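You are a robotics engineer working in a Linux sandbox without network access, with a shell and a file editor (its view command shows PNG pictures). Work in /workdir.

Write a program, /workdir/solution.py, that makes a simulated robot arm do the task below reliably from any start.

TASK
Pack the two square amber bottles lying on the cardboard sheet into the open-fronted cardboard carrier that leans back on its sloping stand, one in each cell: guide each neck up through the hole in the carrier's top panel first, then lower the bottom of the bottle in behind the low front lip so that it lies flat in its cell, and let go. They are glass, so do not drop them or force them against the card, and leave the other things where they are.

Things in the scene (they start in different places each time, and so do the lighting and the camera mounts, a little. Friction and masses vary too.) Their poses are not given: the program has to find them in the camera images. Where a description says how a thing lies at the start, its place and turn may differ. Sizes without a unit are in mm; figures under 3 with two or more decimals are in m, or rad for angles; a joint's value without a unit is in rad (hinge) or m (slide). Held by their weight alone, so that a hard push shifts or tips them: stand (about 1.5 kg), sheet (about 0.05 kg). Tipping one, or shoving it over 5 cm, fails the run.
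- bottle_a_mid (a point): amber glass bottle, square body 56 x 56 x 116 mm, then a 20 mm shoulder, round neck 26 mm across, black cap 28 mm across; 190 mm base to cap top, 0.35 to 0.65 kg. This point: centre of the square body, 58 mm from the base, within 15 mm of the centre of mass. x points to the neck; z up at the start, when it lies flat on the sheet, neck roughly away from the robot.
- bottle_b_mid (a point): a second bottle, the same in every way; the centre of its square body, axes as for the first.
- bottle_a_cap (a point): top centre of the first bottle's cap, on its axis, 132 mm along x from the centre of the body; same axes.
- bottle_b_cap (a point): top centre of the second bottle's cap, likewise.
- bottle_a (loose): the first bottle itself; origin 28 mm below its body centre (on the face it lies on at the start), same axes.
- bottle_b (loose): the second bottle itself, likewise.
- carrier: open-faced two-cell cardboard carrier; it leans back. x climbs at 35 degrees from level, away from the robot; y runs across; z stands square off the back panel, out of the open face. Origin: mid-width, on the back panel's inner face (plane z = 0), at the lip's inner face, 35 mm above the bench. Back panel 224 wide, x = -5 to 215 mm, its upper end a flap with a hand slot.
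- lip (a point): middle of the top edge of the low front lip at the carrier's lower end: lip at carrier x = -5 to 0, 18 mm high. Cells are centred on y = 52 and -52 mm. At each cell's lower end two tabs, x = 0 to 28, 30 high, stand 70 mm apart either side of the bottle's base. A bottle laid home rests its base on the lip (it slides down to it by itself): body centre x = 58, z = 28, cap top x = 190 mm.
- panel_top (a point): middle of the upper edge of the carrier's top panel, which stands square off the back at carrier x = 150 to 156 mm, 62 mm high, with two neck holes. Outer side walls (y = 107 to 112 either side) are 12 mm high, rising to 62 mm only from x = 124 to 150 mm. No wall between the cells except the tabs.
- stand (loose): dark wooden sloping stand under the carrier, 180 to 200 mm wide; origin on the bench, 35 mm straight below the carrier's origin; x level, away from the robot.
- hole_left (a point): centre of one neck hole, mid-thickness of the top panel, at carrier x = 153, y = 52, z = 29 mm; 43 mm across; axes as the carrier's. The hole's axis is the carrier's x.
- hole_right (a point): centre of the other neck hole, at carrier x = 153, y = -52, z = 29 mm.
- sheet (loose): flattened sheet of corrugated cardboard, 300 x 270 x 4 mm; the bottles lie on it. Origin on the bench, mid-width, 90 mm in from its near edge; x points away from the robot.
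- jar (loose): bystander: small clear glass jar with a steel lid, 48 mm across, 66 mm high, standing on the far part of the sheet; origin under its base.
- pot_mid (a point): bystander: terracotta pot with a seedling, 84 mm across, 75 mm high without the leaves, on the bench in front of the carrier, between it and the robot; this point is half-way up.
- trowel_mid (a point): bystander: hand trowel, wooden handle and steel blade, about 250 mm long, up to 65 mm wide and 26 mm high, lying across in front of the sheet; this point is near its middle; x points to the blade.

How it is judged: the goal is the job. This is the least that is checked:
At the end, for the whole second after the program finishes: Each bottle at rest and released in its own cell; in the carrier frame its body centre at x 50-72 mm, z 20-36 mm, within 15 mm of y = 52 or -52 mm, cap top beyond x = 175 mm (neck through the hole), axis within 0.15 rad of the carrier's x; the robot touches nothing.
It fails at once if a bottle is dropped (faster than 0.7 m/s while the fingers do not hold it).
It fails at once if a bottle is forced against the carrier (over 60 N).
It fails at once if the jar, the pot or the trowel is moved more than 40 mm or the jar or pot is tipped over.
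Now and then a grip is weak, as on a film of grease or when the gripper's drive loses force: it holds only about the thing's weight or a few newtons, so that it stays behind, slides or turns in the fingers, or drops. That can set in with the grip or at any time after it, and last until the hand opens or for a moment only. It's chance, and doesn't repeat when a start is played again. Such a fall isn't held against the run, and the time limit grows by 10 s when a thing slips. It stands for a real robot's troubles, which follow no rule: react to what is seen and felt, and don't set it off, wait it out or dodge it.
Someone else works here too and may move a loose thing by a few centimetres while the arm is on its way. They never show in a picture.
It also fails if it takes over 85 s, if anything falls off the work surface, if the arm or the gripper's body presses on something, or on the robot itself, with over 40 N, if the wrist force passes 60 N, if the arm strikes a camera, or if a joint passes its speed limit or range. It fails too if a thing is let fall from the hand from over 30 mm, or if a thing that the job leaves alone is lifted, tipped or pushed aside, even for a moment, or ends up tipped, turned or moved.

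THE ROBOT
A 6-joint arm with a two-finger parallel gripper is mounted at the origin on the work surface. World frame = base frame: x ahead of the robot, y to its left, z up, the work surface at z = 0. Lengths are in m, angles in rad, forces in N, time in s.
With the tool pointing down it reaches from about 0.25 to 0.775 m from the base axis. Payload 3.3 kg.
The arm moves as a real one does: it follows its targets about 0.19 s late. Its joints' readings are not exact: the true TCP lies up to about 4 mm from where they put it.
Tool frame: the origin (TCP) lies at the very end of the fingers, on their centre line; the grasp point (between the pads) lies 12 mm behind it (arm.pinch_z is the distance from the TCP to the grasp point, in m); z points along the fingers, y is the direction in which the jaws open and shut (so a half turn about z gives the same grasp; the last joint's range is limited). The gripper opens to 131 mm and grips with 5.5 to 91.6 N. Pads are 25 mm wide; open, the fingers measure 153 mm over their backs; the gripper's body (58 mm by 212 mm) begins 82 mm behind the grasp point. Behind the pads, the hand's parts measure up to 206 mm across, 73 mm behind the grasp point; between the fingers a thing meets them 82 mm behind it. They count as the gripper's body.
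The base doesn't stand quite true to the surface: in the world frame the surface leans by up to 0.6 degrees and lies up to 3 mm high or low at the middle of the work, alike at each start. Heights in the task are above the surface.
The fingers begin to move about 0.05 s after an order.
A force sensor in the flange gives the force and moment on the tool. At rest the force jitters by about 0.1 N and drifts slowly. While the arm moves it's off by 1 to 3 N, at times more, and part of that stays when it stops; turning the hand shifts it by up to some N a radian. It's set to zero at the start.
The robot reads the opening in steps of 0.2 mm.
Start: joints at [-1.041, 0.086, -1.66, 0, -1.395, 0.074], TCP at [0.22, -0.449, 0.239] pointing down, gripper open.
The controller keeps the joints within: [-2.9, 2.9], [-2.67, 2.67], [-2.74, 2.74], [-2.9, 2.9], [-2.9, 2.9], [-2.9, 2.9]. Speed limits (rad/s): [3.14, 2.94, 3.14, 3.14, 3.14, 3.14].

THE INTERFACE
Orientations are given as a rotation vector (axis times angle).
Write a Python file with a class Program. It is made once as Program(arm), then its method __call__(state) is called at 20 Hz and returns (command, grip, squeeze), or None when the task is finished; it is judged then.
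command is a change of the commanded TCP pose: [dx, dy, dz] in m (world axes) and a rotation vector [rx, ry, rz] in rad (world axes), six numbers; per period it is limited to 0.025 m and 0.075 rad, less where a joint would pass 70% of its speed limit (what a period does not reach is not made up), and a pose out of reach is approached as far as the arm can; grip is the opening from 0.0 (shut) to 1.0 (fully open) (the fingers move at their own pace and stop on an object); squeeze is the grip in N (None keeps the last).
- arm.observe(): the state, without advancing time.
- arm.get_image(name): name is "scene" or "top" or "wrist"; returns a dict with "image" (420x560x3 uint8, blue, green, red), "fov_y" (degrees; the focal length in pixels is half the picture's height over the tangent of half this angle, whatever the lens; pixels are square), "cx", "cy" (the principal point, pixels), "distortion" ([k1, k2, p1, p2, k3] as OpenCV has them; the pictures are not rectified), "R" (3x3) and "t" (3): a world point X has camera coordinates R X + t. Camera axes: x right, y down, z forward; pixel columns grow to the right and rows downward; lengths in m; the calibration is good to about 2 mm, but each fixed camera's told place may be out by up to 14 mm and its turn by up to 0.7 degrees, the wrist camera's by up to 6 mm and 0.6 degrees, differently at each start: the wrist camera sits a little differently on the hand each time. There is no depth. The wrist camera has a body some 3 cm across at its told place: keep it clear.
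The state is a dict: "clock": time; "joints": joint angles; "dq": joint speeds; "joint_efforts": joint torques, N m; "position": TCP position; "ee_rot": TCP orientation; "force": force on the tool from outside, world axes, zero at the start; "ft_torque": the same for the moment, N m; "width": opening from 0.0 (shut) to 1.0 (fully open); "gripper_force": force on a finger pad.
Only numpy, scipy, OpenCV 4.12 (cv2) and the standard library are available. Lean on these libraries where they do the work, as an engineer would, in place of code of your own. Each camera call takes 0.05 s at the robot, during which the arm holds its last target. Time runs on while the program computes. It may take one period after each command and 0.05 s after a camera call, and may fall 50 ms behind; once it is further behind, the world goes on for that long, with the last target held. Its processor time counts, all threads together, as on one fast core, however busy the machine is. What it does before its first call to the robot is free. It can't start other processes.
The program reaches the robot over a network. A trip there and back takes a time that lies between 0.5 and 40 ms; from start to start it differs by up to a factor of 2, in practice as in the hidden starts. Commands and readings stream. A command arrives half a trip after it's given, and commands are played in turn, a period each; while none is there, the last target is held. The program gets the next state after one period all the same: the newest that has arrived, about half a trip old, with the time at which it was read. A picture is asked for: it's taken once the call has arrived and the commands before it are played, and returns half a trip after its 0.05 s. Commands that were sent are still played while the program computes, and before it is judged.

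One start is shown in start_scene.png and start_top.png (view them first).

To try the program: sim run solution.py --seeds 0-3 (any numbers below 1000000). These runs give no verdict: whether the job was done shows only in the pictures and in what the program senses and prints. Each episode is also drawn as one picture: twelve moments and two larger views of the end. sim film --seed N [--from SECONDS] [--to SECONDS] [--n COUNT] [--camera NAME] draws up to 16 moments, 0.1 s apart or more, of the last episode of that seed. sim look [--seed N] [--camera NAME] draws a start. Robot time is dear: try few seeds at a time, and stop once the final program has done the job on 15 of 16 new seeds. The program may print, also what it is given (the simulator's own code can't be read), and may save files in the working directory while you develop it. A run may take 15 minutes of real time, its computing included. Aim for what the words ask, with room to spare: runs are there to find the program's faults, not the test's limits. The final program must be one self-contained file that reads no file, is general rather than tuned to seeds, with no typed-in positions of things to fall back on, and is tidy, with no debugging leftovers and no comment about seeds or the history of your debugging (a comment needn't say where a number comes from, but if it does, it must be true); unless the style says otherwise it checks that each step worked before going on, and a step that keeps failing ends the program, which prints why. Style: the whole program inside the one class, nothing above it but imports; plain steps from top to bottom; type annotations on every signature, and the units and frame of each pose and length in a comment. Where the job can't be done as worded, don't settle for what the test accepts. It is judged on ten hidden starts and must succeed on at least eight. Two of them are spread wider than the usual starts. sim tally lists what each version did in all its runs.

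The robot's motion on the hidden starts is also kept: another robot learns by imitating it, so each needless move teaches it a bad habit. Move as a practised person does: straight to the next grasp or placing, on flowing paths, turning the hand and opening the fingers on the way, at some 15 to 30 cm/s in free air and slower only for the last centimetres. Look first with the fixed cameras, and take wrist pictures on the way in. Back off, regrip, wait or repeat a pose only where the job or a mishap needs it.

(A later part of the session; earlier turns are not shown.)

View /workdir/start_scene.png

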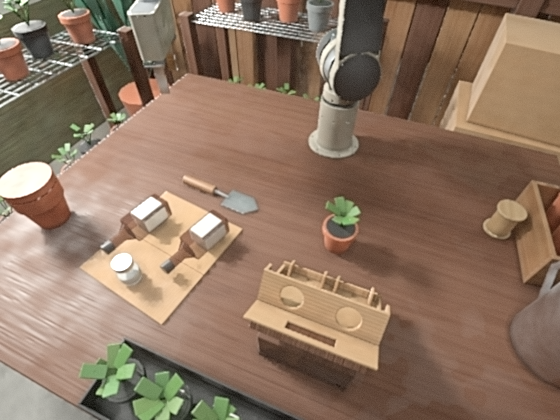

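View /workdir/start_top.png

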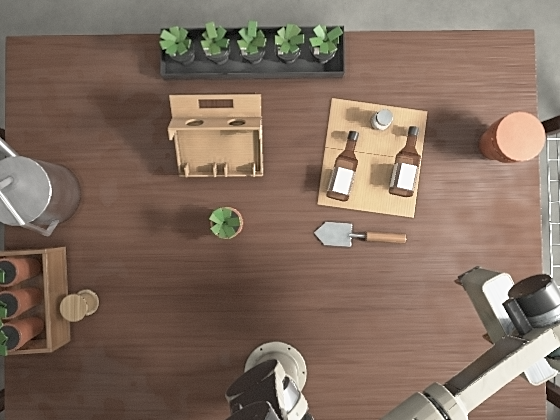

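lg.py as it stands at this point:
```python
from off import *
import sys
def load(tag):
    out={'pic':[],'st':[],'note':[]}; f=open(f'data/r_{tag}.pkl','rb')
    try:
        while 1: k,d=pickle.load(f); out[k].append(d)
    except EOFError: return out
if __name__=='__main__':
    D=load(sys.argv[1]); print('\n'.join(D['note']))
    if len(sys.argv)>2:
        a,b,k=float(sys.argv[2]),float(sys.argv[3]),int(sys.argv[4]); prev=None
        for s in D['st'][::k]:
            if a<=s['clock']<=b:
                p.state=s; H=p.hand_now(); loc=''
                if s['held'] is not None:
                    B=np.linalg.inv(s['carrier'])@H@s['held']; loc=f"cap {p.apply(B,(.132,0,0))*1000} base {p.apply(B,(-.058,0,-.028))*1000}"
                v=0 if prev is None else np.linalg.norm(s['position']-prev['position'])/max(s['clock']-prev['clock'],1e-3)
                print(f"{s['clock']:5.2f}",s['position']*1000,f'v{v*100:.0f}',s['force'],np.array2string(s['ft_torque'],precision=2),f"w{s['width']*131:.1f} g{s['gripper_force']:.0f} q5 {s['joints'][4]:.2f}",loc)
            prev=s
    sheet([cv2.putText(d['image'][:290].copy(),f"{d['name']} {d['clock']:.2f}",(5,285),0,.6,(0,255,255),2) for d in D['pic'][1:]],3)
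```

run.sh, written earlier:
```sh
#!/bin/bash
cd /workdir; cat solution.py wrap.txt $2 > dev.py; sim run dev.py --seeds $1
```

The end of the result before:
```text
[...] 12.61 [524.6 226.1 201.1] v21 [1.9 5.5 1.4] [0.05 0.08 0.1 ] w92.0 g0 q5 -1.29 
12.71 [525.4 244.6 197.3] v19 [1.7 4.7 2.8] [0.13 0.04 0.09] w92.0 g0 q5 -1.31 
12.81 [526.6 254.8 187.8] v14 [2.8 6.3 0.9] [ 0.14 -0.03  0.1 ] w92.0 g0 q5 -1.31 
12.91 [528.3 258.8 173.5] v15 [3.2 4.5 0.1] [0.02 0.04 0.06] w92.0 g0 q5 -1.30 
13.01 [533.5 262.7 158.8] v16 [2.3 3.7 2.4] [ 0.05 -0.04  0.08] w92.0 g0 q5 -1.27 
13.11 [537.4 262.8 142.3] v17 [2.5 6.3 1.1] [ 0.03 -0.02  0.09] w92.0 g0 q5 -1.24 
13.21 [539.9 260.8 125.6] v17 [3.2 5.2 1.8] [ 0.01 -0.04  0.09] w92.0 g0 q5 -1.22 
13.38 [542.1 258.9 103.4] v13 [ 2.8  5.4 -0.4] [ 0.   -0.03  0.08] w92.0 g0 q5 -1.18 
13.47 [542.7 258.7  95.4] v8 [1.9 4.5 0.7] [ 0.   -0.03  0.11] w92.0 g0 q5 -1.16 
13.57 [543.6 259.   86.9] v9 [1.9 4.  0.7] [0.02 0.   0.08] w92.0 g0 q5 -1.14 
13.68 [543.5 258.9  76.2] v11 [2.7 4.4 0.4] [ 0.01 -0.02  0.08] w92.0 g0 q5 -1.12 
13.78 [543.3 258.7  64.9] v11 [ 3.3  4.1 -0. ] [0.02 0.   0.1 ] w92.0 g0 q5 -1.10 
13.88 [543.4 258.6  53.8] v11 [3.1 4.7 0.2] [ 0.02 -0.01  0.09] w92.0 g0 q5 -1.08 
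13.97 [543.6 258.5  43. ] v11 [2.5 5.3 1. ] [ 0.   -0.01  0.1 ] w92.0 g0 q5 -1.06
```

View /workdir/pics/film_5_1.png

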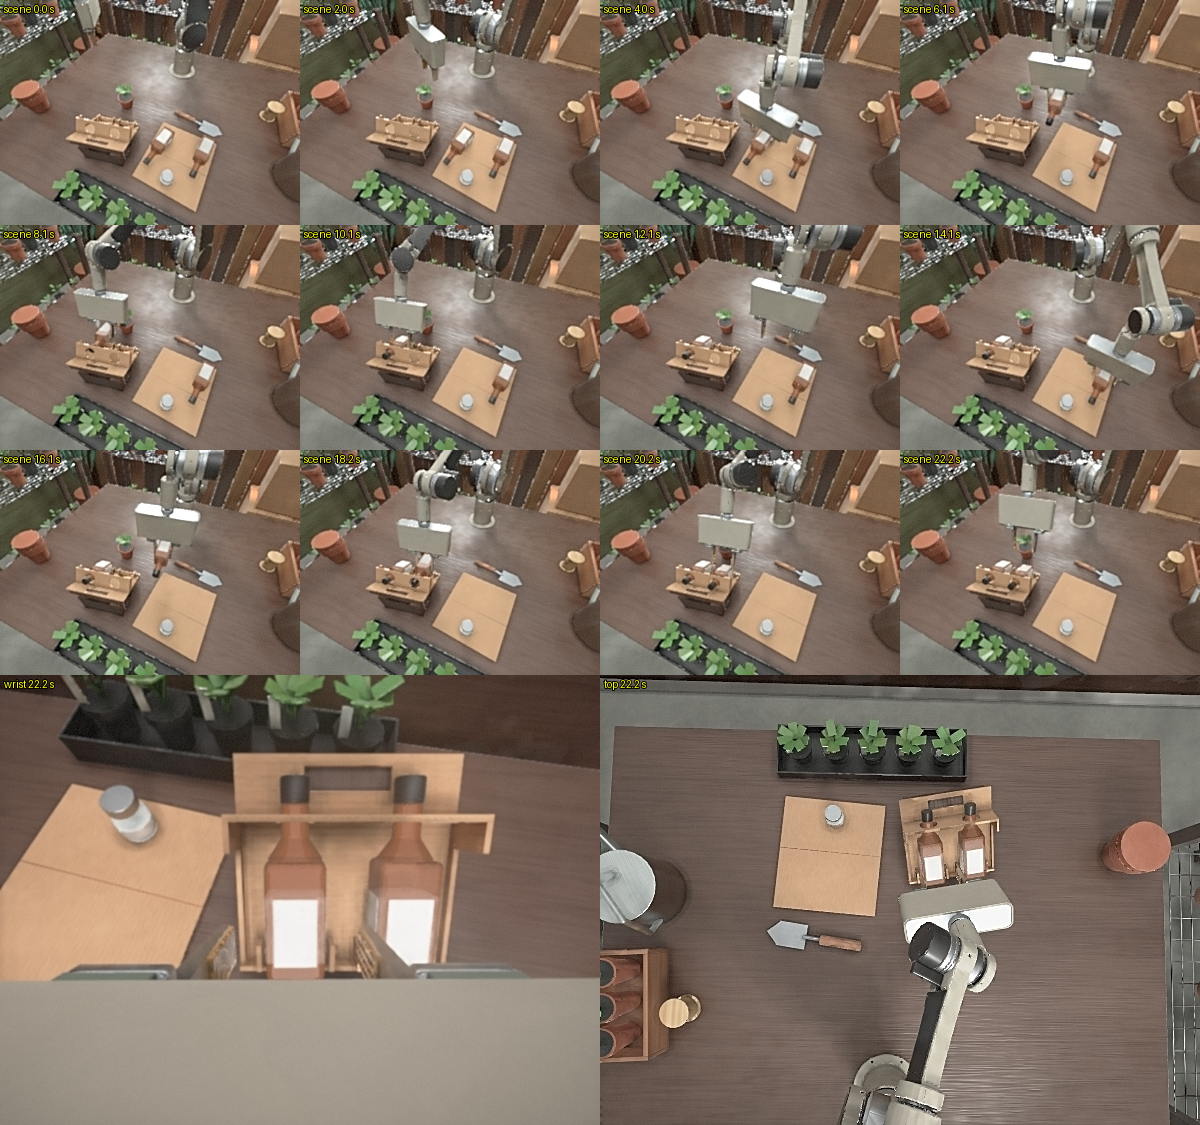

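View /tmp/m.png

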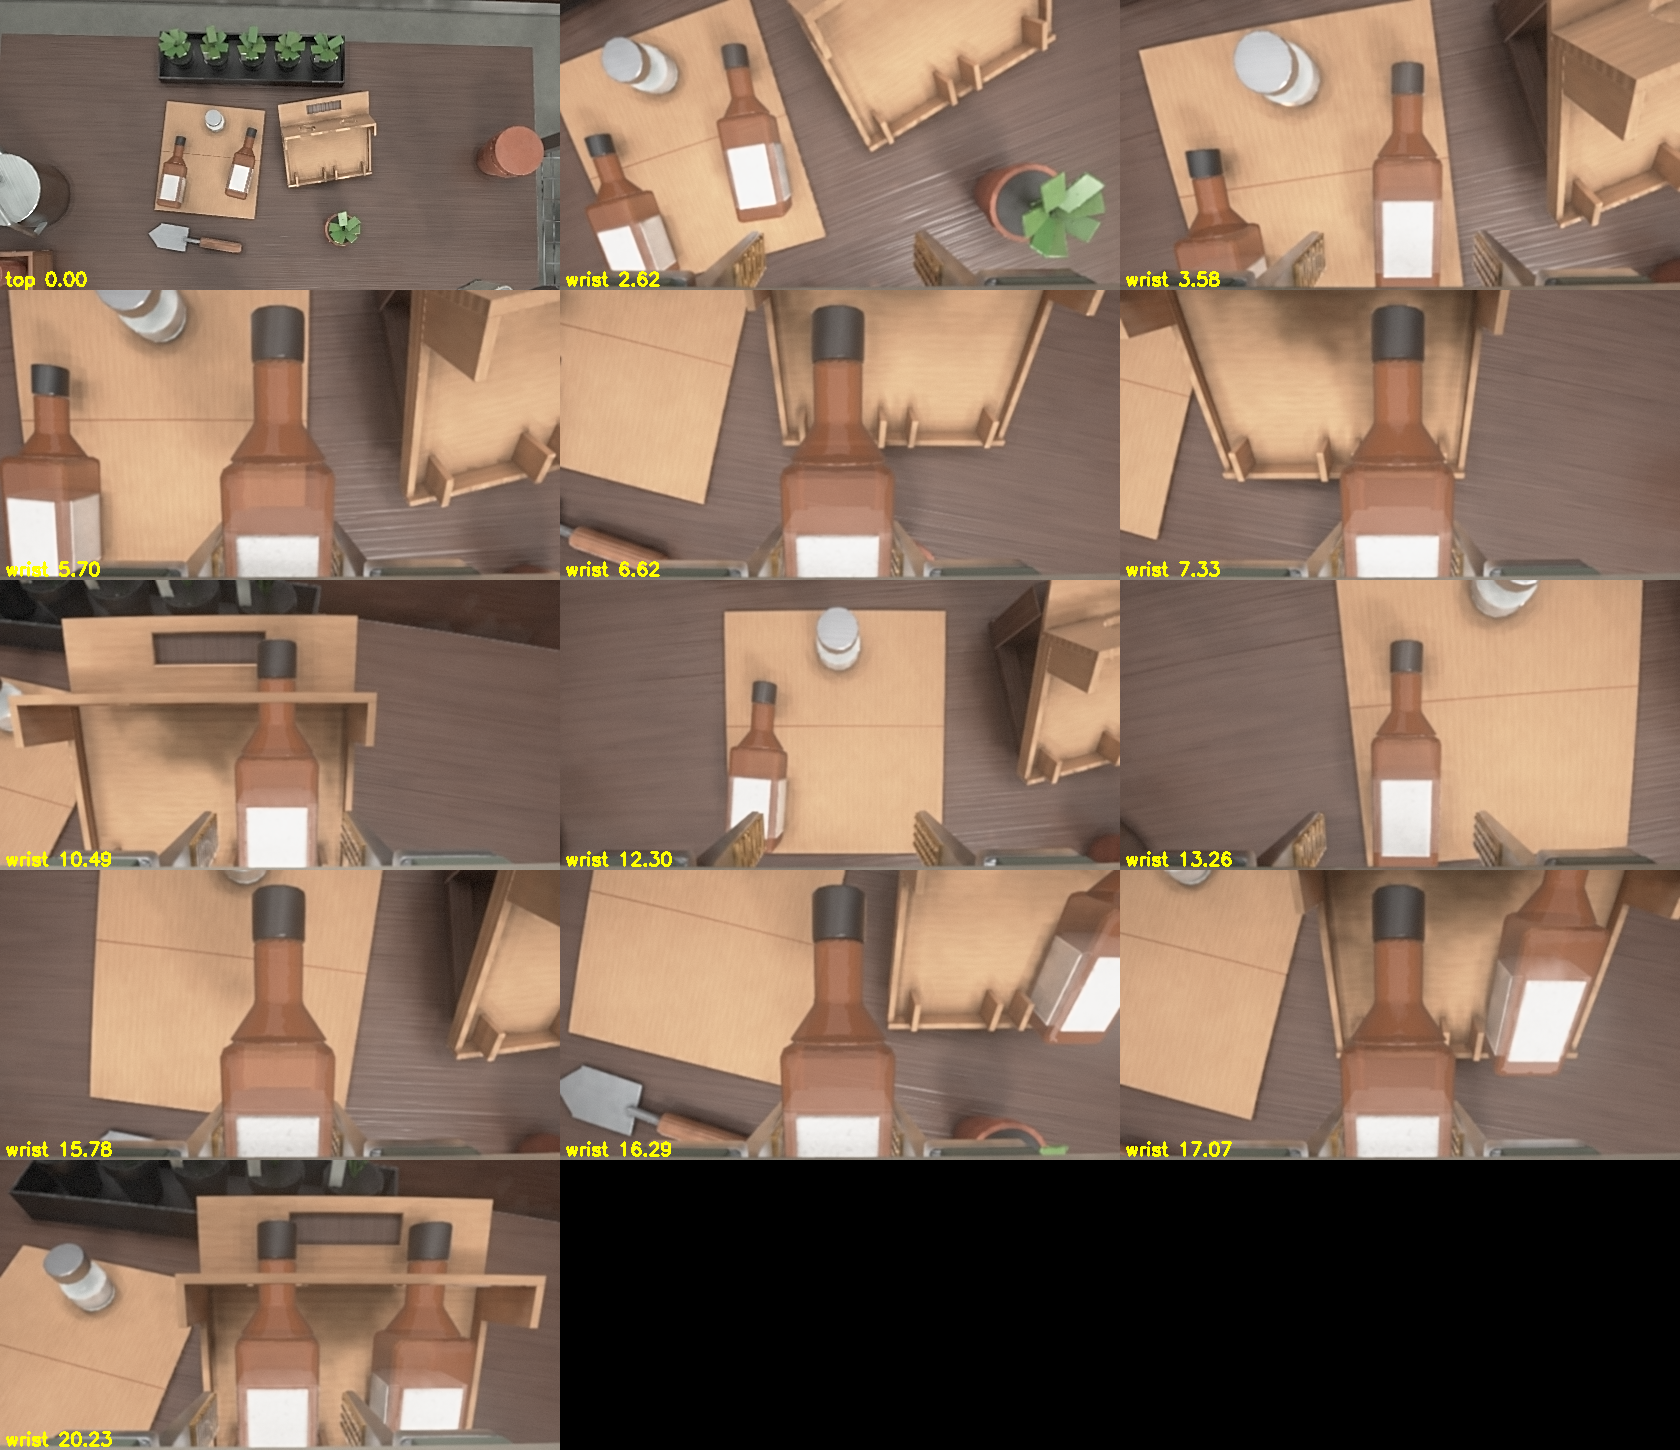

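```bash
cd /workdir; cat > an.py <<'E'
from lg import *
def dist(pts,boxes):
    q=pts[:,None]; return np.linalg.norm(q-np.clip(q,boxes[:,0],boxes[:,1]),axis=2).min()*1000
for tag in sys.argv[1:]:
    D=load(tag); segs=[];cur=[]; hb=999
    for s in D['st'][1:]:
        p.state=s; H=p.hand_now(); C=p.apply(s['carrier'],p.card_points)
        hb=min(hb,dist(p.apply(np.linalg.inv(H),C),p.HAND[:2]))
        if s['held'] is not None: cur.append((s,H@s['held']))
        elif cur: segs.append(cur);cur=[]
    print(tag,'hand-carrier %.0f'%hb,'q5min %.2f'%min(abs(s['joints'][4]) for s in D['st']))
    for seg in segs:
        Cf=seg[-1][0]['carrier']; C=p.apply(Cf,p.card_points); free=999; hole=[]; tab=[0]; lip=[99]; fwd=0
        for s,B in seg:
            L=np.linalg.inv(Cf)@B; cap=p.apply(L,(.132,0,0)); base=p.apply(L,(-.058,0,-.028)); cy=np.sign(cap[1])*.052
            if cap[2]>.05 or abs(cap[1])>.08: free=min(free,dist(p.apply(np.linalg.inv(B),C),p.GLASS))
            elif cap[0]>.147:
                h=cap-L[:3,0]*(cap[0]-.153)/L[0,0]; hole.append((h[1:]-(cy,.029))*1000)
                if base[2]<.03: tab.append((base[1]-cy)*1000)
                if base[2]<.019: lip.append(base[0]*1000)
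        if hole:
            hole=np.array(hole); print('   free %.0f'%free,'entry',hole[0],'worst',hole[np.linalg.norm(hole,axis=1).argmax()],'tab %.1f'%max(tab,key=abs),'lip %.1f'%min(lip),'end',base*1000)
        else: print('   no insertion',seg[0][0]['clock'],seg[-1][0]['clock'])
    print('   ',[n.split(' [')[0].split('d=')[0].split()[1][0]+n.split('d=')[1].split(' [')[0]+'/'+'-'.join(n.split('[')[1].split(']')[0].split(', ')) for n in D['note']])
E
cat > go.sh <<'E'
#!/bin/bash
cd /workdir; ./run.sh $1 $2 | tee /tmp/out | grep -v -e 'printed:' ; python3 an.py $(grep ' tag ' /tmp/out | awk '{print $2}') | tr -d "',"
E
chmod +x go.sh; python3 an.py 6b089b| tr -d "',"; ./go.sh 2-5
```

```text
6b089b hand-carrier 26 q5min 0.48
   free 6 entry [-1.7 -0.3] worst [ 4.3 -3.4] tab 3.8 lip 6.0 end [  6.  -51.4  -0.3]
   free 6 entry [-1.7 -0.7] worst [ 4.3 -2.9] tab 3.5 lip 6.0 end [ 6.  52.5 -0.2]
    [b11.9/73-97 c12.1/57-88 b1.5/97 h4.1/97 c1.9/94 h0.9/90 c1.1/88 h0.7/94 c1.1/90 b6.4/68-88 b15.7/28-87 c4.2/88 b1.5/93 h4.2/89 c1.3/90 h0.5/90 c1.7/76-76-76-76-37-47 h0.9/89 c1.3/87 b6.8/68-91]
seed 2: ran (23.19 s, 0.84 s of it while the program computed)
  peaks (forces smoothed over 0.04 s; joint_speed as a share of its limit): {'wrist_N': 5.86, 'joint_speed': 0.42}
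    tag 620e30
    in cell [60.7, 50.6, 24.5, -0.8, -1.8, 0.6] [83]
    in cell [60.5, -53.0, 24.2, -0.5, -1.4, 0.7] [86]
    Both bottles are packed.
seed 3: ran (46.83 s, 0.47 s of it while the program computed)
  peaks (forces smoothed over 0.04 s; joint_speed as a share of its limit): {'wrist_N': 8.54, 'joint_speed': 0.45}
    tag e794f9
    in cell [18.3, -99.6, 42.7, 1.1, -1.8, -6.7] [63, 33, 70, 66, 27, 33]
    At 10.3 s the bottle is not seen lying in its cell.
    in cell [57.3, -52.3, 25.3, 1.6, 0.4, -4.9] [62, 30, 62, 40, 30, 88]
    At 17.0 s the bottle is not seen in the hand.
    At 24.9 s the bottle is not seen in the hand.
    At 32.9 s the bottle is not seen in the hand.
    in cell [68.0, 52.1, 24.1, 0.2, 1.9, 0.5] [72, 42, 24, 44, 44, 36]
    Both bottles are packed.
seed 4: ran (24.32 s, 0.47 s of it while the program computed)
  peaks (forces smoothed over 0.04 s; joint_speed as a share of its limit): {'wrist_N': 6.84, 'joint_speed': 0.4}
    tag 79a2e1
    in cell [65.9, 51.1, 20.5, -0.1, -4.7, 0.2] [73, 30, 45, 34, 30, 36]
    At 10.6 s the bottle is not seen lying in its cell.
    in cell [68.7, 51.2, 25.8, -0.0, 1.8, 0.8] [72, 71, 35, 38, 35, 34]
    in cell [67.1, -52.7, 23.3, 0.3, 0.4, -0.5] [74, 34, 30, 43, 34, 42]
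    Both bottles are packed.
seed 5: ran (32.02 s, 0.65 s of it while the program computed)
  peaks (forces smoothed over 0.04 s; joint_speed as a share of its limit): {'wrist_N': 7.42, 'joint_speed': 0.42}
    tag 41c7f8
    in cell [60.2, -50.6, 26.3, -0.0, 0.2, 0.3] [60, 82]
    At 17.5 s the bottle is not seen in the hand.
    in cell [59.9, 50.6, 24.9, 0.3, -0.6, -0.8] [82]
    Both bottles are packed.
seed 2 drawn, picture: /workdir/pics/film_9_2.png
seed 3 drawn, picture: /workdir/pics/film_9_3.png
seed 4 drawn, picture: /workdir/pics/film_9_4.png
seed 5 drawn, picture: /workdir/pics/film_9_5.png
4 run
620e30 hand-carrier 40 q5min 0.49
   free 7 entry [ 0.3 -0.9] worst [-5.3 -3.6] tab -4.8 lip 6.2 end [ 6.2 51.4 -0.1]
   free 4 entry [-0.1 -0.8] worst [-5. -3.] tab -4.2 lip 6.2 end [  6.2 -52.5  -0.2]
    [b15.5/54-91 c16.2/54-69-69-71-65-54 b2.6/96 h1.6/89 c3.1/73-72-72-72-72-72 h0.9/97 c2.7/73-73-73-73-73-39 h0.4/86 c1.1/84 b4.8/83 b13.4/69-84 c3.7/79-79-79-79-79-79 b2.7/90 h2.4/90 c2.1/74-74-74-74-75-74 h1.7/87 c1.8/81 h0.6/91 c1.5/83 b5.2/86]
e794f9 hand-carrier 34 q5min 0.38
   free 8 entry [-1.8 -0.8] worst [ 4.7 -3.3] tab 3.9 lip 6.7 end [  6.7 -48.9  -0.6]
   no insertion 15.2583 20.5417
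   no insertion 23.225 28.5
   no insertion 31.175 36.4583
   free 6 entry [-2.  -0.8] worst [ 4.4 -3. ] tab 3.6 lip 5.9 end [ 5.9 52.6 -0.2]
    [b12.4/37-92 c14.2/56-83 b2.6/83 h1.4/81 c1.2/93 h1.5/86 c1.6/79-79-30-40-42-50 h0.7/86 c1.6/80-80 b70.9/63-33-70-66-27-33 b66.0/62-30-62-40-30-88 b12.5/68-81 c3.4/82 b1.9/91 h1.4/89 c0.8/89 hnan/39-47 b1.9/91 b0.3/93 h1.4/89 c0.8/89 hnan/80-44 b1.4/89 b0.3/93 h1.8/89 c0.2/91 hnan/44-45 b1.3/88 b0.4/88 h1.6/90 c0.2/89 h0.4/83 c0.7/73-73-73-40-42-38 h0.5/86 c0.9/98 b8.8/72-42-24-44-44-36]
79a2e1 hand-carrier 40 q5min 0.42
   free 8 entry [ 0.3 -0.9] worst [-5.8 -3.5] tab -5.1 lip 6.0 end [ 6.  51.2 -0.3]
   free 6 entry [ 0.5 -0.8] worst [-5.8 -2.9] tab -5.0 lip 6.0 end [  6.  -52.8  -0.3]
    [b11.0/90 cinf/57-59-42-57-59-59 b2.6/92 h1.4/96 c6.4/84 h1.0/96 c3.1/78-76-76-39-77-51 h0.5/93 c1.3/89 b7.4/73-30-45-34-30-36 b10.1/72-71-35-38-35-34 b13.6/66-89 c4.7/81 b3.3/93 h1.8/91 c2.7/82 h0.5/89 c1.2/85 h0.2/89 c1.4/80 b6.3/74-34-30-43-34-42]
41c7f8 hand-carrier 41 q5min 0.32
   free 10 entry [-1.9 -0.8] worst [ 4.2 -2.8] tab 3.3 lip 7.5 end [  7.5 -49.1   0.6]
   no insertion 15.4417 21.5167
   free 6 entry [-0.7 -0.6] worst [ 3.2 -2.5] tab 2.8 lip 6.1 end [ 6.2 52.6 -0. ]
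    [b6.1/98 c2.8/85 b1.4/95 h3.1/84 c0.6/89 h0.4/90 c2.8/83 h0.7/91 c2.1/79-78-78-78-34-78 b6.1/60-82 binf/59-59-29-59-37-59 cinf/52-54-54-46-46-54 b6.3/86 h2.9/87 c4.4/94 hnan/79-46 b1.5/88 b0.1/88 h2.7/89 c0.3/92 h2.4/81 c1.6/86 h2.9/93 c1.8/84 b5.6/82]
```

```bash
cd /workdir; cat > ov.py <<'E'
from lg import *
def ov(tag,t,what,f=2):
    D=load(tag); i=int(np.argmin([abs(d['clock']-t) for d in D['pic']])); d=D['pic'][i]; w=view(d)
    nx=D['pic'][min(i+1,len(D['pic'])-1)]
    items=[]
    if 'c' in what: items.append(('carrier',nx['carrier']))
    if 'h' in what: items.append(('bottle',w.pose@np.linalg.inv(p.mount)@d['held']))
    if '0' in what: items.append(('bottle',d['bottles'][0]))
    if '1' in what: items.append(('bottle',d['bottles'][1]))
    return cv2.putText(draw(w,items,f)[:272*f],f"{tag} {d['clock']:.2f}",(5,20),0,.6,(0,255,255),2)
if __name__=='__main__':
    sheet([ov(a.split(':')[0],float(a.split(':')[1]),a.split(':')[2]) for a in sys.argv[1:]],2)
E
python3 lg.py 620e30 | head -12;  python3 lg.py 41c7f8 | sed -n 10,20p; python3 ov.py e794f9:10.3:0 e794f9:17:h 79a2e1:10.6:0 41c7f8:17.5:h 41c7f8:12.3:1c 620e30:5.5:c 620e30:1.8:c 79a2e1:1.8:c
```

View /tmp/m.png

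```text
 2.31 bottle d=15.5 [54, 91] [560.2, -89.0, 28.9, -8.5, 0.3, 0.0]
 2.31 carrier d=16.2 [54, 69, 69, 71, 65, 54] [548.1, 217.3, 34.9, -9.9, -34.8, 0.3]
 3.33 bottle d=2.6 [96] [559.7, -89.9, 27.4, -8.8, 0.5, 0.1]
 5.69 held d=1.6 [89] [-11.7, -1.2, 10.2, -0.1, -0.1, -0.0]
 5.69 carrier d=3.1 [73, 72, 72, 72, 72, 72] [546.4, 217.8, 32.7, -9.8, -34.6, -0.1]
 6.68 held d=0.9 [97] [-11.8, -1.3, 10.4, -0.1, 0.3, -0.0]
 6.68 carrier d=2.7 [73, 73, 73, 73, 73, 39] [544.5, 216.5, 31.3, -9.5, -34.4, -0.6]
 7.51 held d=0.4 [86] [-11.8, -1.3, 10.8, -0.1, 0.6, -0.0]
 7.51 carrier d=1.1 [84] [544.5, 215.5, 30.8, -9.4, -34.4, -0.8]
10.82 bottle d=4.8 [83] [589.0, 259.7, 84.8, -10.4, -36.2, 0.4]
12.79 bottle d=13.4 [69, 84] [542.8, -264.0, 28.5, 4.3, 0.3, -0.1]
12.79 carrier d=3.7 [79, 79, 79, 79, 79, 79] [547.9, 216.3, 30.3, -9.4, -34.3, -0.7]
10.99 bottle d=6.1 [60, 82] [518.5, -227.1, 88.8, -5.3, -34.1, 0.0]
13.06 bottle d=inf [59, 59, 29, 59, 37, 59] [585.2, 324.6, 30.7, -8.1, 0.1, 0.2]
13.06 carrier d=inf [52, 54, 54, 46, 46, 54] [488.5, -173.6, 33.0, -5.3, -34.3, -0.2]
14.13 bottle d=6.3 [86] [586.6, 326.0, 25.5, -8.1, 0.5, 0.2]
16.99 held d=2.9 [87] [-11.2, -1.7, 10.5, -0.4, 0.3, -0.1]
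16.99 carrier d=4.4 [94] [484.3, -174.7, 33.1, -5.4, -34.2, -0.4]
17.51 held d=nan [79, 46] [-11.2, -1.7, 10.5, -0.4, 0.3, -0.1]
22.72 bottle d=1.5 [88] [586.4, 325.6, 25.4, -8.1, 0.5, 0.2]
22.83 bottle d=0.1 [88] [586.5, 325.5, 25.4, -8.1, 0.5, 0.2]
25.70 held d=2.7 [89] [-11.3, -1.7, 10.5, -0.3, 0.2, -0.1]
25.70 carrier d=0.3 [92] [484.0, -174.7, 33.2, -5.5, -34.2, -0.6]
```

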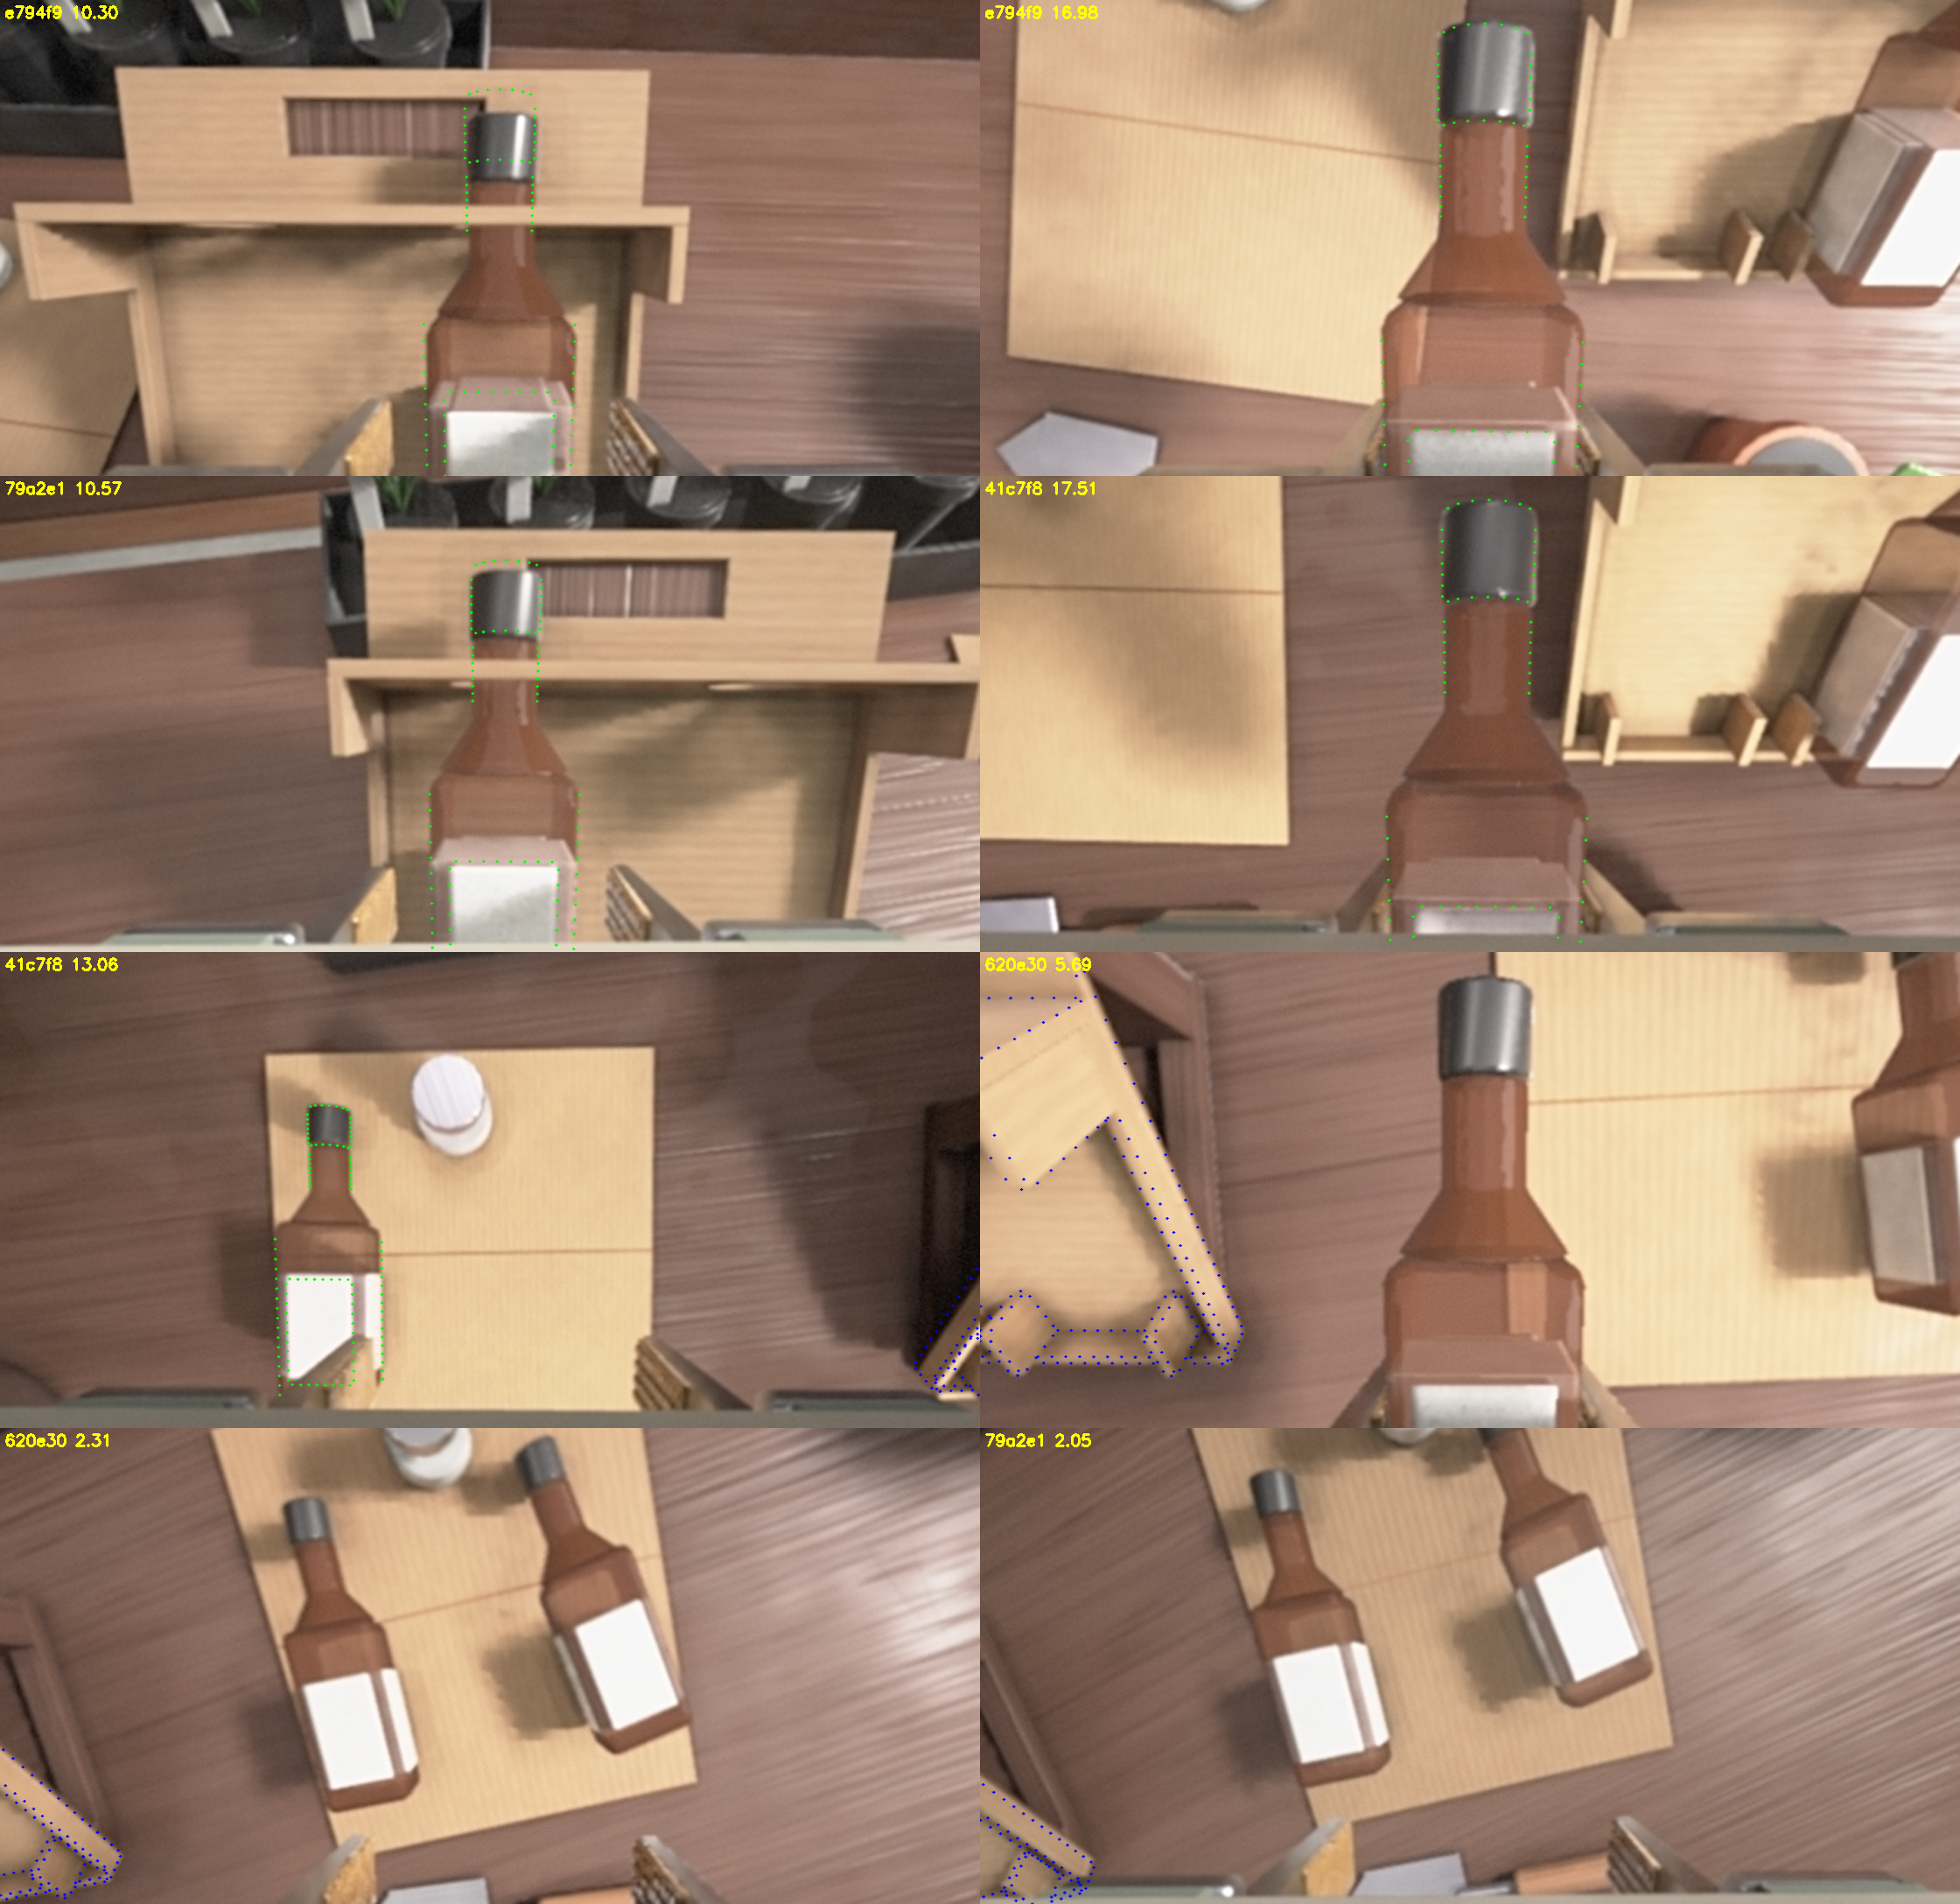

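```bash
cd /workdir; cat > t5.py <<'E'
from lg import *
from scipy.optimize import least_squares
from scipy.signal import lfilter
def series(tag):
    S=load(tag)['st']; t=np.array([s['clock'] for s in S]); X=np.array([s['position'] for s in S]); U=np.array([s['sent'][:3,3] for s in S]); return S,t,X,U
def model(t,U,d,t1,t2):
    g=np.arange(0,t[-1]+1,.005); 
    # command k+1 is given at t[k], ramps over a period
    tt=np.c_[t[:-1],t[:-1]+.0499].ravel()+d; uu=np.stack([U[:-1],U[1:]],1).reshape(-1,3); tt=np.maximum.accumulate(tt)
    Y=np.stack([np.interp(g,tt,uu[:,i]) for i in range(3)],1)-U[0]
    for tau in (t1,t2):
        a=np.exp(-.005/max(tau,1e-4)); Y=lfilter([1-a],[1,-a],Y,axis=0)
    return np.stack([np.interp(t,g,Y[:,i]) for i in range(3)],1)+U[0]
for tag in ['6b089b','620e30','41c7f8','79a2e1']:
    S,t,X,U=series(tag); r=least_squares(lambda x:(model(t,U,*x)-X).ravel(),[.05,.04,.06],loss='soft_l1',f_scale=.001); print(tag,r.x*1000,np.std(r.fun)*1000)
E=X-model(t,U,*r.x)
for s,e in zip(S,E):
    if 7<s['clock']<10.2: print(f"{s['clock']:.2f}",e*1000,np.array2string(s['dq'],precision=3),s['joint_efforts'])
# pot
for f in ['start_top.png']+[l.strip() for l in open('/tmp/l')]:
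    w=view(dict(P0['top'],image=cv2.imread(f)),'top'); c=p.find_carrier(w); b,g,r_=cv2.split(w.image); m=(g>r_+15); m[:150]=0; m[:,:100]=0; m[:,480:]=0
    yy,xx=np.nonzero(m); ray=w.pose[:3,:3]@np.linalg.solve(w.lens,(xx.mean(),yy.mean(),1)); q=w.pose[:3,3]+ray*(.12-w.pose[2,3])/ray[2]
    print(p.apply(np.linalg.inv(p.level(c)),q)[:2]*1000,end=' ')
E
python3 t5.py
```

```text
6b089b [75.1 36.  90.9] 1.8917690771713072
620e30 [100.    2.6  98.6] 2.109798556725763
41c7f8 [101.7  12.8  86.3] 1.9826342142948388
79a2e1 [101.8  11.1  95.8] 2.110235435669811
7.05 [ 1.6 -0.5  0.2] [ 0.163  0.182 -0.02  -0.238  0.403  0.263] [  3.2 -24.5   9.9  -3.7   3.1   0.4]
7.10 [2.6 0.4 1.2] [ 0.122  0.139 -0.101 -0.275  0.478  0.255] [  4.  -21.6   6.3  -3.5   2.8   0.4]
7.15 [3.1 0.9 1.9] [ 0.091  0.109 -0.176 -0.293  0.503  0.248] [  4.7 -18.4   8.   -3.2   2.7   0.4]
7.20 [3.  1.  2.1] [ 0.07   0.092 -0.215 -0.295  0.499  0.241] [  5.5 -16.6  11.2  -3.2   2.7   0.4]
7.25 [2.6 0.8 2. ] [ 0.054  0.084 -0.222 -0.291  0.486  0.237] [  6.  -15.8  13.2  -3.2   2.8   0.4]
7.37 [1.5 0.5 2.1] [ 0.03   0.065 -0.169 -0.221  0.35   0.168] [  6.3 -19.1  17.5  -2.5   2.2   0.3]
7.42 [0.3 0.6 3. ] [ 0.023  0.053 -0.135 -0.181  0.294  0.164] [  6.7 -17.2  15.3  -3.2   3.    0.4]
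7.47 [0.4 0.8 3.3] [ 0.022  0.05  -0.13  -0.201  0.324  0.178] [  6.9 -14.2  12.8  -3.7   3.3   0.3]
7.52 [1.4 1.  3.1] [ 0.023  0.056 -0.141 -0.233  0.348  0.194] [  6.9 -12.9  11.9  -3.6   3.    0.4]
7.57 [2. 1. 3.] [ 0.021  0.063 -0.152 -0.248  0.351  0.206] [  6.8 -13.1  12.2  -3.4   3.    0.3]
7.62 [2.2 1.  2.8] [ 0.02   0.067 -0.154 -0.252  0.34   0.21 ] [  6.8 -14.3  13.   -3.3   3.    0.3]
7.67 [2.1 0.8 2.6] [ 0.017  0.067 -0.148 -0.247  0.325  0.208] [  6.9 -15.5  13.8  -3.3   3.    0.4]
7.72 [2.  0.7 2.4] [ 0.015  0.062 -0.135 -0.24   0.302  0.202] [  6.8 -16.3  14.1  -3.3   3.    0.4]
7.77 [1.9 0.7 2.2] [ 0.012  0.057 -0.13  -0.234  0.295  0.197] [  6.7 -16.9  13.   -3.3   3.    0.3]
7.82 [1.9 0.6 2. ] [ 0.01  0.05 -0.13 -0.23  0.28  0.19] [  6.8 -16.6  13.   -3.3   2.9   0.3]
7.87 [1.6 0.5 1.6] [ 0.007  0.046 -0.124 -0.223  0.256  0.184] [  6.6 -16.   13.6  -3.3   2.9   0.3]
7.92 [1.3 0.2 1.3] [ 0.003  0.046 -0.11  -0.211  0.232  0.17 ] [  6.5 -15.4  14.3  -3.2   2.9   0.3]
7.97 [ 1. -0.  1.] [ 0.     0.048 -0.087 -0.191  0.204  0.148] [  5.5 -15.   15.3  -3.1   3.    0.4]
8.02 [0.6 0.  0.8] [ 0.     0.051 -0.056 -0.161  0.17   0.114] [  2.3 -14.9  16.   -3.    2.9   0.3]
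8.07 [0.2 0.4 0.7] [-0.001  0.055 -0.017 -0.122  0.127  0.073] [ -2.5 -15.   16.5  -2.9   2.9   0.3]
8.12 [-0.3  1.1  0.6] [-0.002  0.057 -0.001 -0.081  0.094  0.029] [ -8.7 -14.7  19.7  -2.8   2.6   0.3]
8.17 [-1.5  1.3 -0.4] [-0.028  0.061  0.003 -0.04   0.047 -0.001] [-10.1 -14.4  27.4  -2.9   2.5   0.3]
8.22 [-2.9  0.7 -1.6] [-0.052  0.065  0.05  -0.009  0.004 -0.   ] [ -9.5 -15.3  31.4  -3.2   3.   -0.3]
8.27 [-3.3  0.2 -2.1] [-0.067  0.067  0.104 -0.     0.002 -0.068] [ -8.5 -16.2  31.   -3.2   2.9  -0.5]
8.32 [-2.5  0.2 -1.7] [-0.074  0.068  0.14  -0.001  0.    -0.081] [ -8.1 -16.2  28.9  -2.7   2.5  -0.3]
8.37 [-1.1  0.4 -0.8] [-0.077  0.069  0.154 -0.001 -0.001 -0.087] [ -7.8 -15.6  27.2  -2.1   1.7  -0.4]
8.42 [0.3 0.6 0.1] [-0.08   0.072  0.156 -0.    -0.001 -0.091] [ -7.8 -14.9  26.6  -1.5   0.7  -0.3]
8.47 [1.3 0.8 0.8] [-0.082  0.079  0.157  0.     0.001 -0.09 ] [ -7.9 -14.2  26.7  -1.   -0.2  -0.4]
8.52 [2.  0.8 1.2] [-0.086  0.088  0.161 -0.     0.    -0.088] [ -8.  -14.   27.2  -0.8  -1.1  -0.4]
8.57 [2.2 0.8 1.3] [-0.089  0.097  0.168  0.    -0.023 -0.079] [ -8.  -14.4  27.1  -1.1  -1.   -0.4]
8.62 [1.9 0.6 1.1] [-0.09   0.102  0.167  0.    -0.007 -0.056] [ -7.3 -15.9  26.2  -2.5  -0.7  -0.3]
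8.67 [1.2 0.6 0.6] [-0.079  0.099  0.144 -0.049  0.001 -0.   ] [ -6.4 -18.8  23.6  -4.5   0.7  -0.3]
8.72 [ 0.2 -0.3  0.2] [-0.058  0.082  0.083 -0.19   0.032  0.084] [ -5.3 -22.4  20.2  -5.1   4.    0.4]
8.77 [ 0.1 -1.   0. ] [-0.028  0.053 -0.007 -0.331  0.215  0.239] [ -3.6 -25.6  16.   -4.9   4.3   0.4]
8.82 [ 1.7 -0.5  1.2] [ 0.003  0.013 -0.07  -0.474  0.343  0.41 ] [ -1.  -27.4   3.5  -5.3   3.9   0.4]
8.87 [ 4.  -0.7  2.6] [ 0.005  0.003 -0.207 -0.648  0.428  0.598] [  9.3 -35.6  -0.9  -5.3   3.2   0.5]
8.92 [ 5.  -2.2  2.1] [ 0.046 -0.006 -0.341 -0.803  0.464  0.759] [ 11.3 -47.4   1.5  -5.    3.3   0.5]
8.97 [ 4.9 -3.8  0.7] [ 0.078 -0.032 -0.423 -0.902  0.48   0.872] [  9.9 -49.8   7.1  -4.6   3.4   0.5]
9.02 [ 4.2 -5.1 -0.5] [ 0.091 -0.05  -0.445 -0.951  0.466  0.931] [  8.2 -47.4  11.9  -4.3   3.3   0.4]
9.07 [ 3.6 -5.8 -1.2] [ 0.091 -0.053 -0.426 -0.955  0.433  0.943] [  7.1 -44.3  14.3  -4.    3.1   0.4]
9.12 [ 3.3 -6.  -1.5] [ 0.084 -0.047 -0.387 -0.925  0.385  0.917] [  6.5 -42.1  15.1  -3.6   2.9   0.5]
9.17 [ 3.1 -5.9 -1.4] [ 0.072 -0.037 -0.343 -0.87   0.333  0.866] [  6.2 -41.2  15.2  -3.3   2.7   0.4]
9.22 [ 3.1 -5.7 -1.2] [ 0.06  -0.026 -0.297 -0.791  0.279  0.787] [  6.1 -41.   15.4  -3.    2.6   0.4]
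9.27 [ 3.  -5.4 -1.2] [ 0.047 -0.016 -0.249 -0.686  0.223  0.68 ] [  6.1 -41.3  15.9  -2.6   2.5   0.4]
9.32 [ 2.8 -5.2 -1.2] [ 0.036 -0.01  -0.2   -0.559  0.173  0.555] [  6.  -41.8  16.2  -2.3   2.4   0.3]
9.37 [ 2.6 -4.9 -1.3] [ 0.026 -0.007 -0.146 -0.422  0.124  0.423] [  6.1 -42.1  16.1  -2.3   2.4   0.4]
9.42 [ 2.6 -4.7 -1.2] [ 0.017 -0.006 -0.096 -0.298  0.08   0.299] [  6.1 -41.   15.1  -2.2   2.5   0.3]
9.47 [ 2.6 -4.4 -1. ] [ 0.017 -0.012 -0.067 -0.19   0.065  0.205] [  7.4 -42.8  13.2  -2.3   2.7   0.3]
9.52 [ 2.4 -3.7 -0.8] [ 0.02  -0.017 -0.055 -0.113  0.057  0.136] [  7.4 -43.7  13.1  -2.8   2.4   0.3]
9.57 [ 2.  -3.  -0.7] [ 0.022 -0.02  -0.044 -0.073  0.032  0.087] [  7.  -43.4  13.2  -3.1   2.3   0.3]
9.62 [ 1.5 -2.4 -0.6] [ 0.021 -0.021 -0.032 -0.05   0.017  0.055] [  6.8 -42.6  13.3  -3.2   2.4   0.3]
9.67 [ 1.2 -1.9 -0.3] [ 0.017 -0.019 -0.022 -0.034  0.013  0.035] [  6.7 -41.9  13.   -3.2   2.4   0.3]
9.72 [ 1.  -1.4 -0. ] [ 0.015 -0.016 -0.016 -0.021  0.01   0.021] [  6.7 -41.5  12.8  -3.3   2.4   0.3]
9.77 [ 0.8 -1.   0.3] [ 0.011 -0.011 -0.011 -0.014  0.007  0.014] [  6.7 -41.4  12.6  -3.3   2.4   0.3]
9.82 [ 0.7 -0.7  0.4] [ 0.009 -0.008 -0.008 -0.009  0.004  0.008] [  6.7 -41.5  12.5  -3.4   2.4   0.4]
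9.87 [ 0.7 -0.5  0.7] [ 0.006 -0.009 -0.001 -0.018  0.006  0.005] [  6.8 -40.5  11.6  -3.1   2.3   0.4]
9.92 [ 0.8 -0.2  1.1] [ 0.005 -0.009 -0.001 -0.014  0.004  0.005] [  6.7 -38.9  11.   -2.8   2.3   0.3]
9.97 [0.9 0.  1.3] [ 0.003 -0.006 -0.001 -0.     0.     0.003] [  6.8 -38.6  10.5  -2.8   2.3   0.4]
10.02 [0.9 0.1 1.5] [ 0.002 -0.002  0.    -0.     0.001  0.   ] [  6.9 -39.2   9.8  -2.6   2.2   0.4]
10.07 [0.9 0.2 1.5] [ 0.004 -0.005 -0.005 -0.    -0.001 -0.   ] [  7.2 -40.9   9.5  -2.4   2.1   0.3]
10.12 [0.8 0.3 1.4] [ 0.009 -0.018 -0.014  0.001 -0.    -0.001] [  7.8 -44.3   9.8  -1.5   1.4  -0. ]
10.17 [0.8 0.6 1.4] [ 0.022 -0.047 -0.022  0.005  0.    -0.048] [  8.6 -49.1   9.9   0.2  -0.   -0.4]
[-130.1  -14.7] [-139.8   39.1] [-129.6  -10.5] [-127.3   16.5] [-137.6   31. ] [-146.4  -20. ] [-144.5   13.2] [-138.4   -5.8] [-134.1   43.1] [-129.6   -8.1] [-136.2    5. ] [-134.8   36.8] [-132.4   41.2]
```

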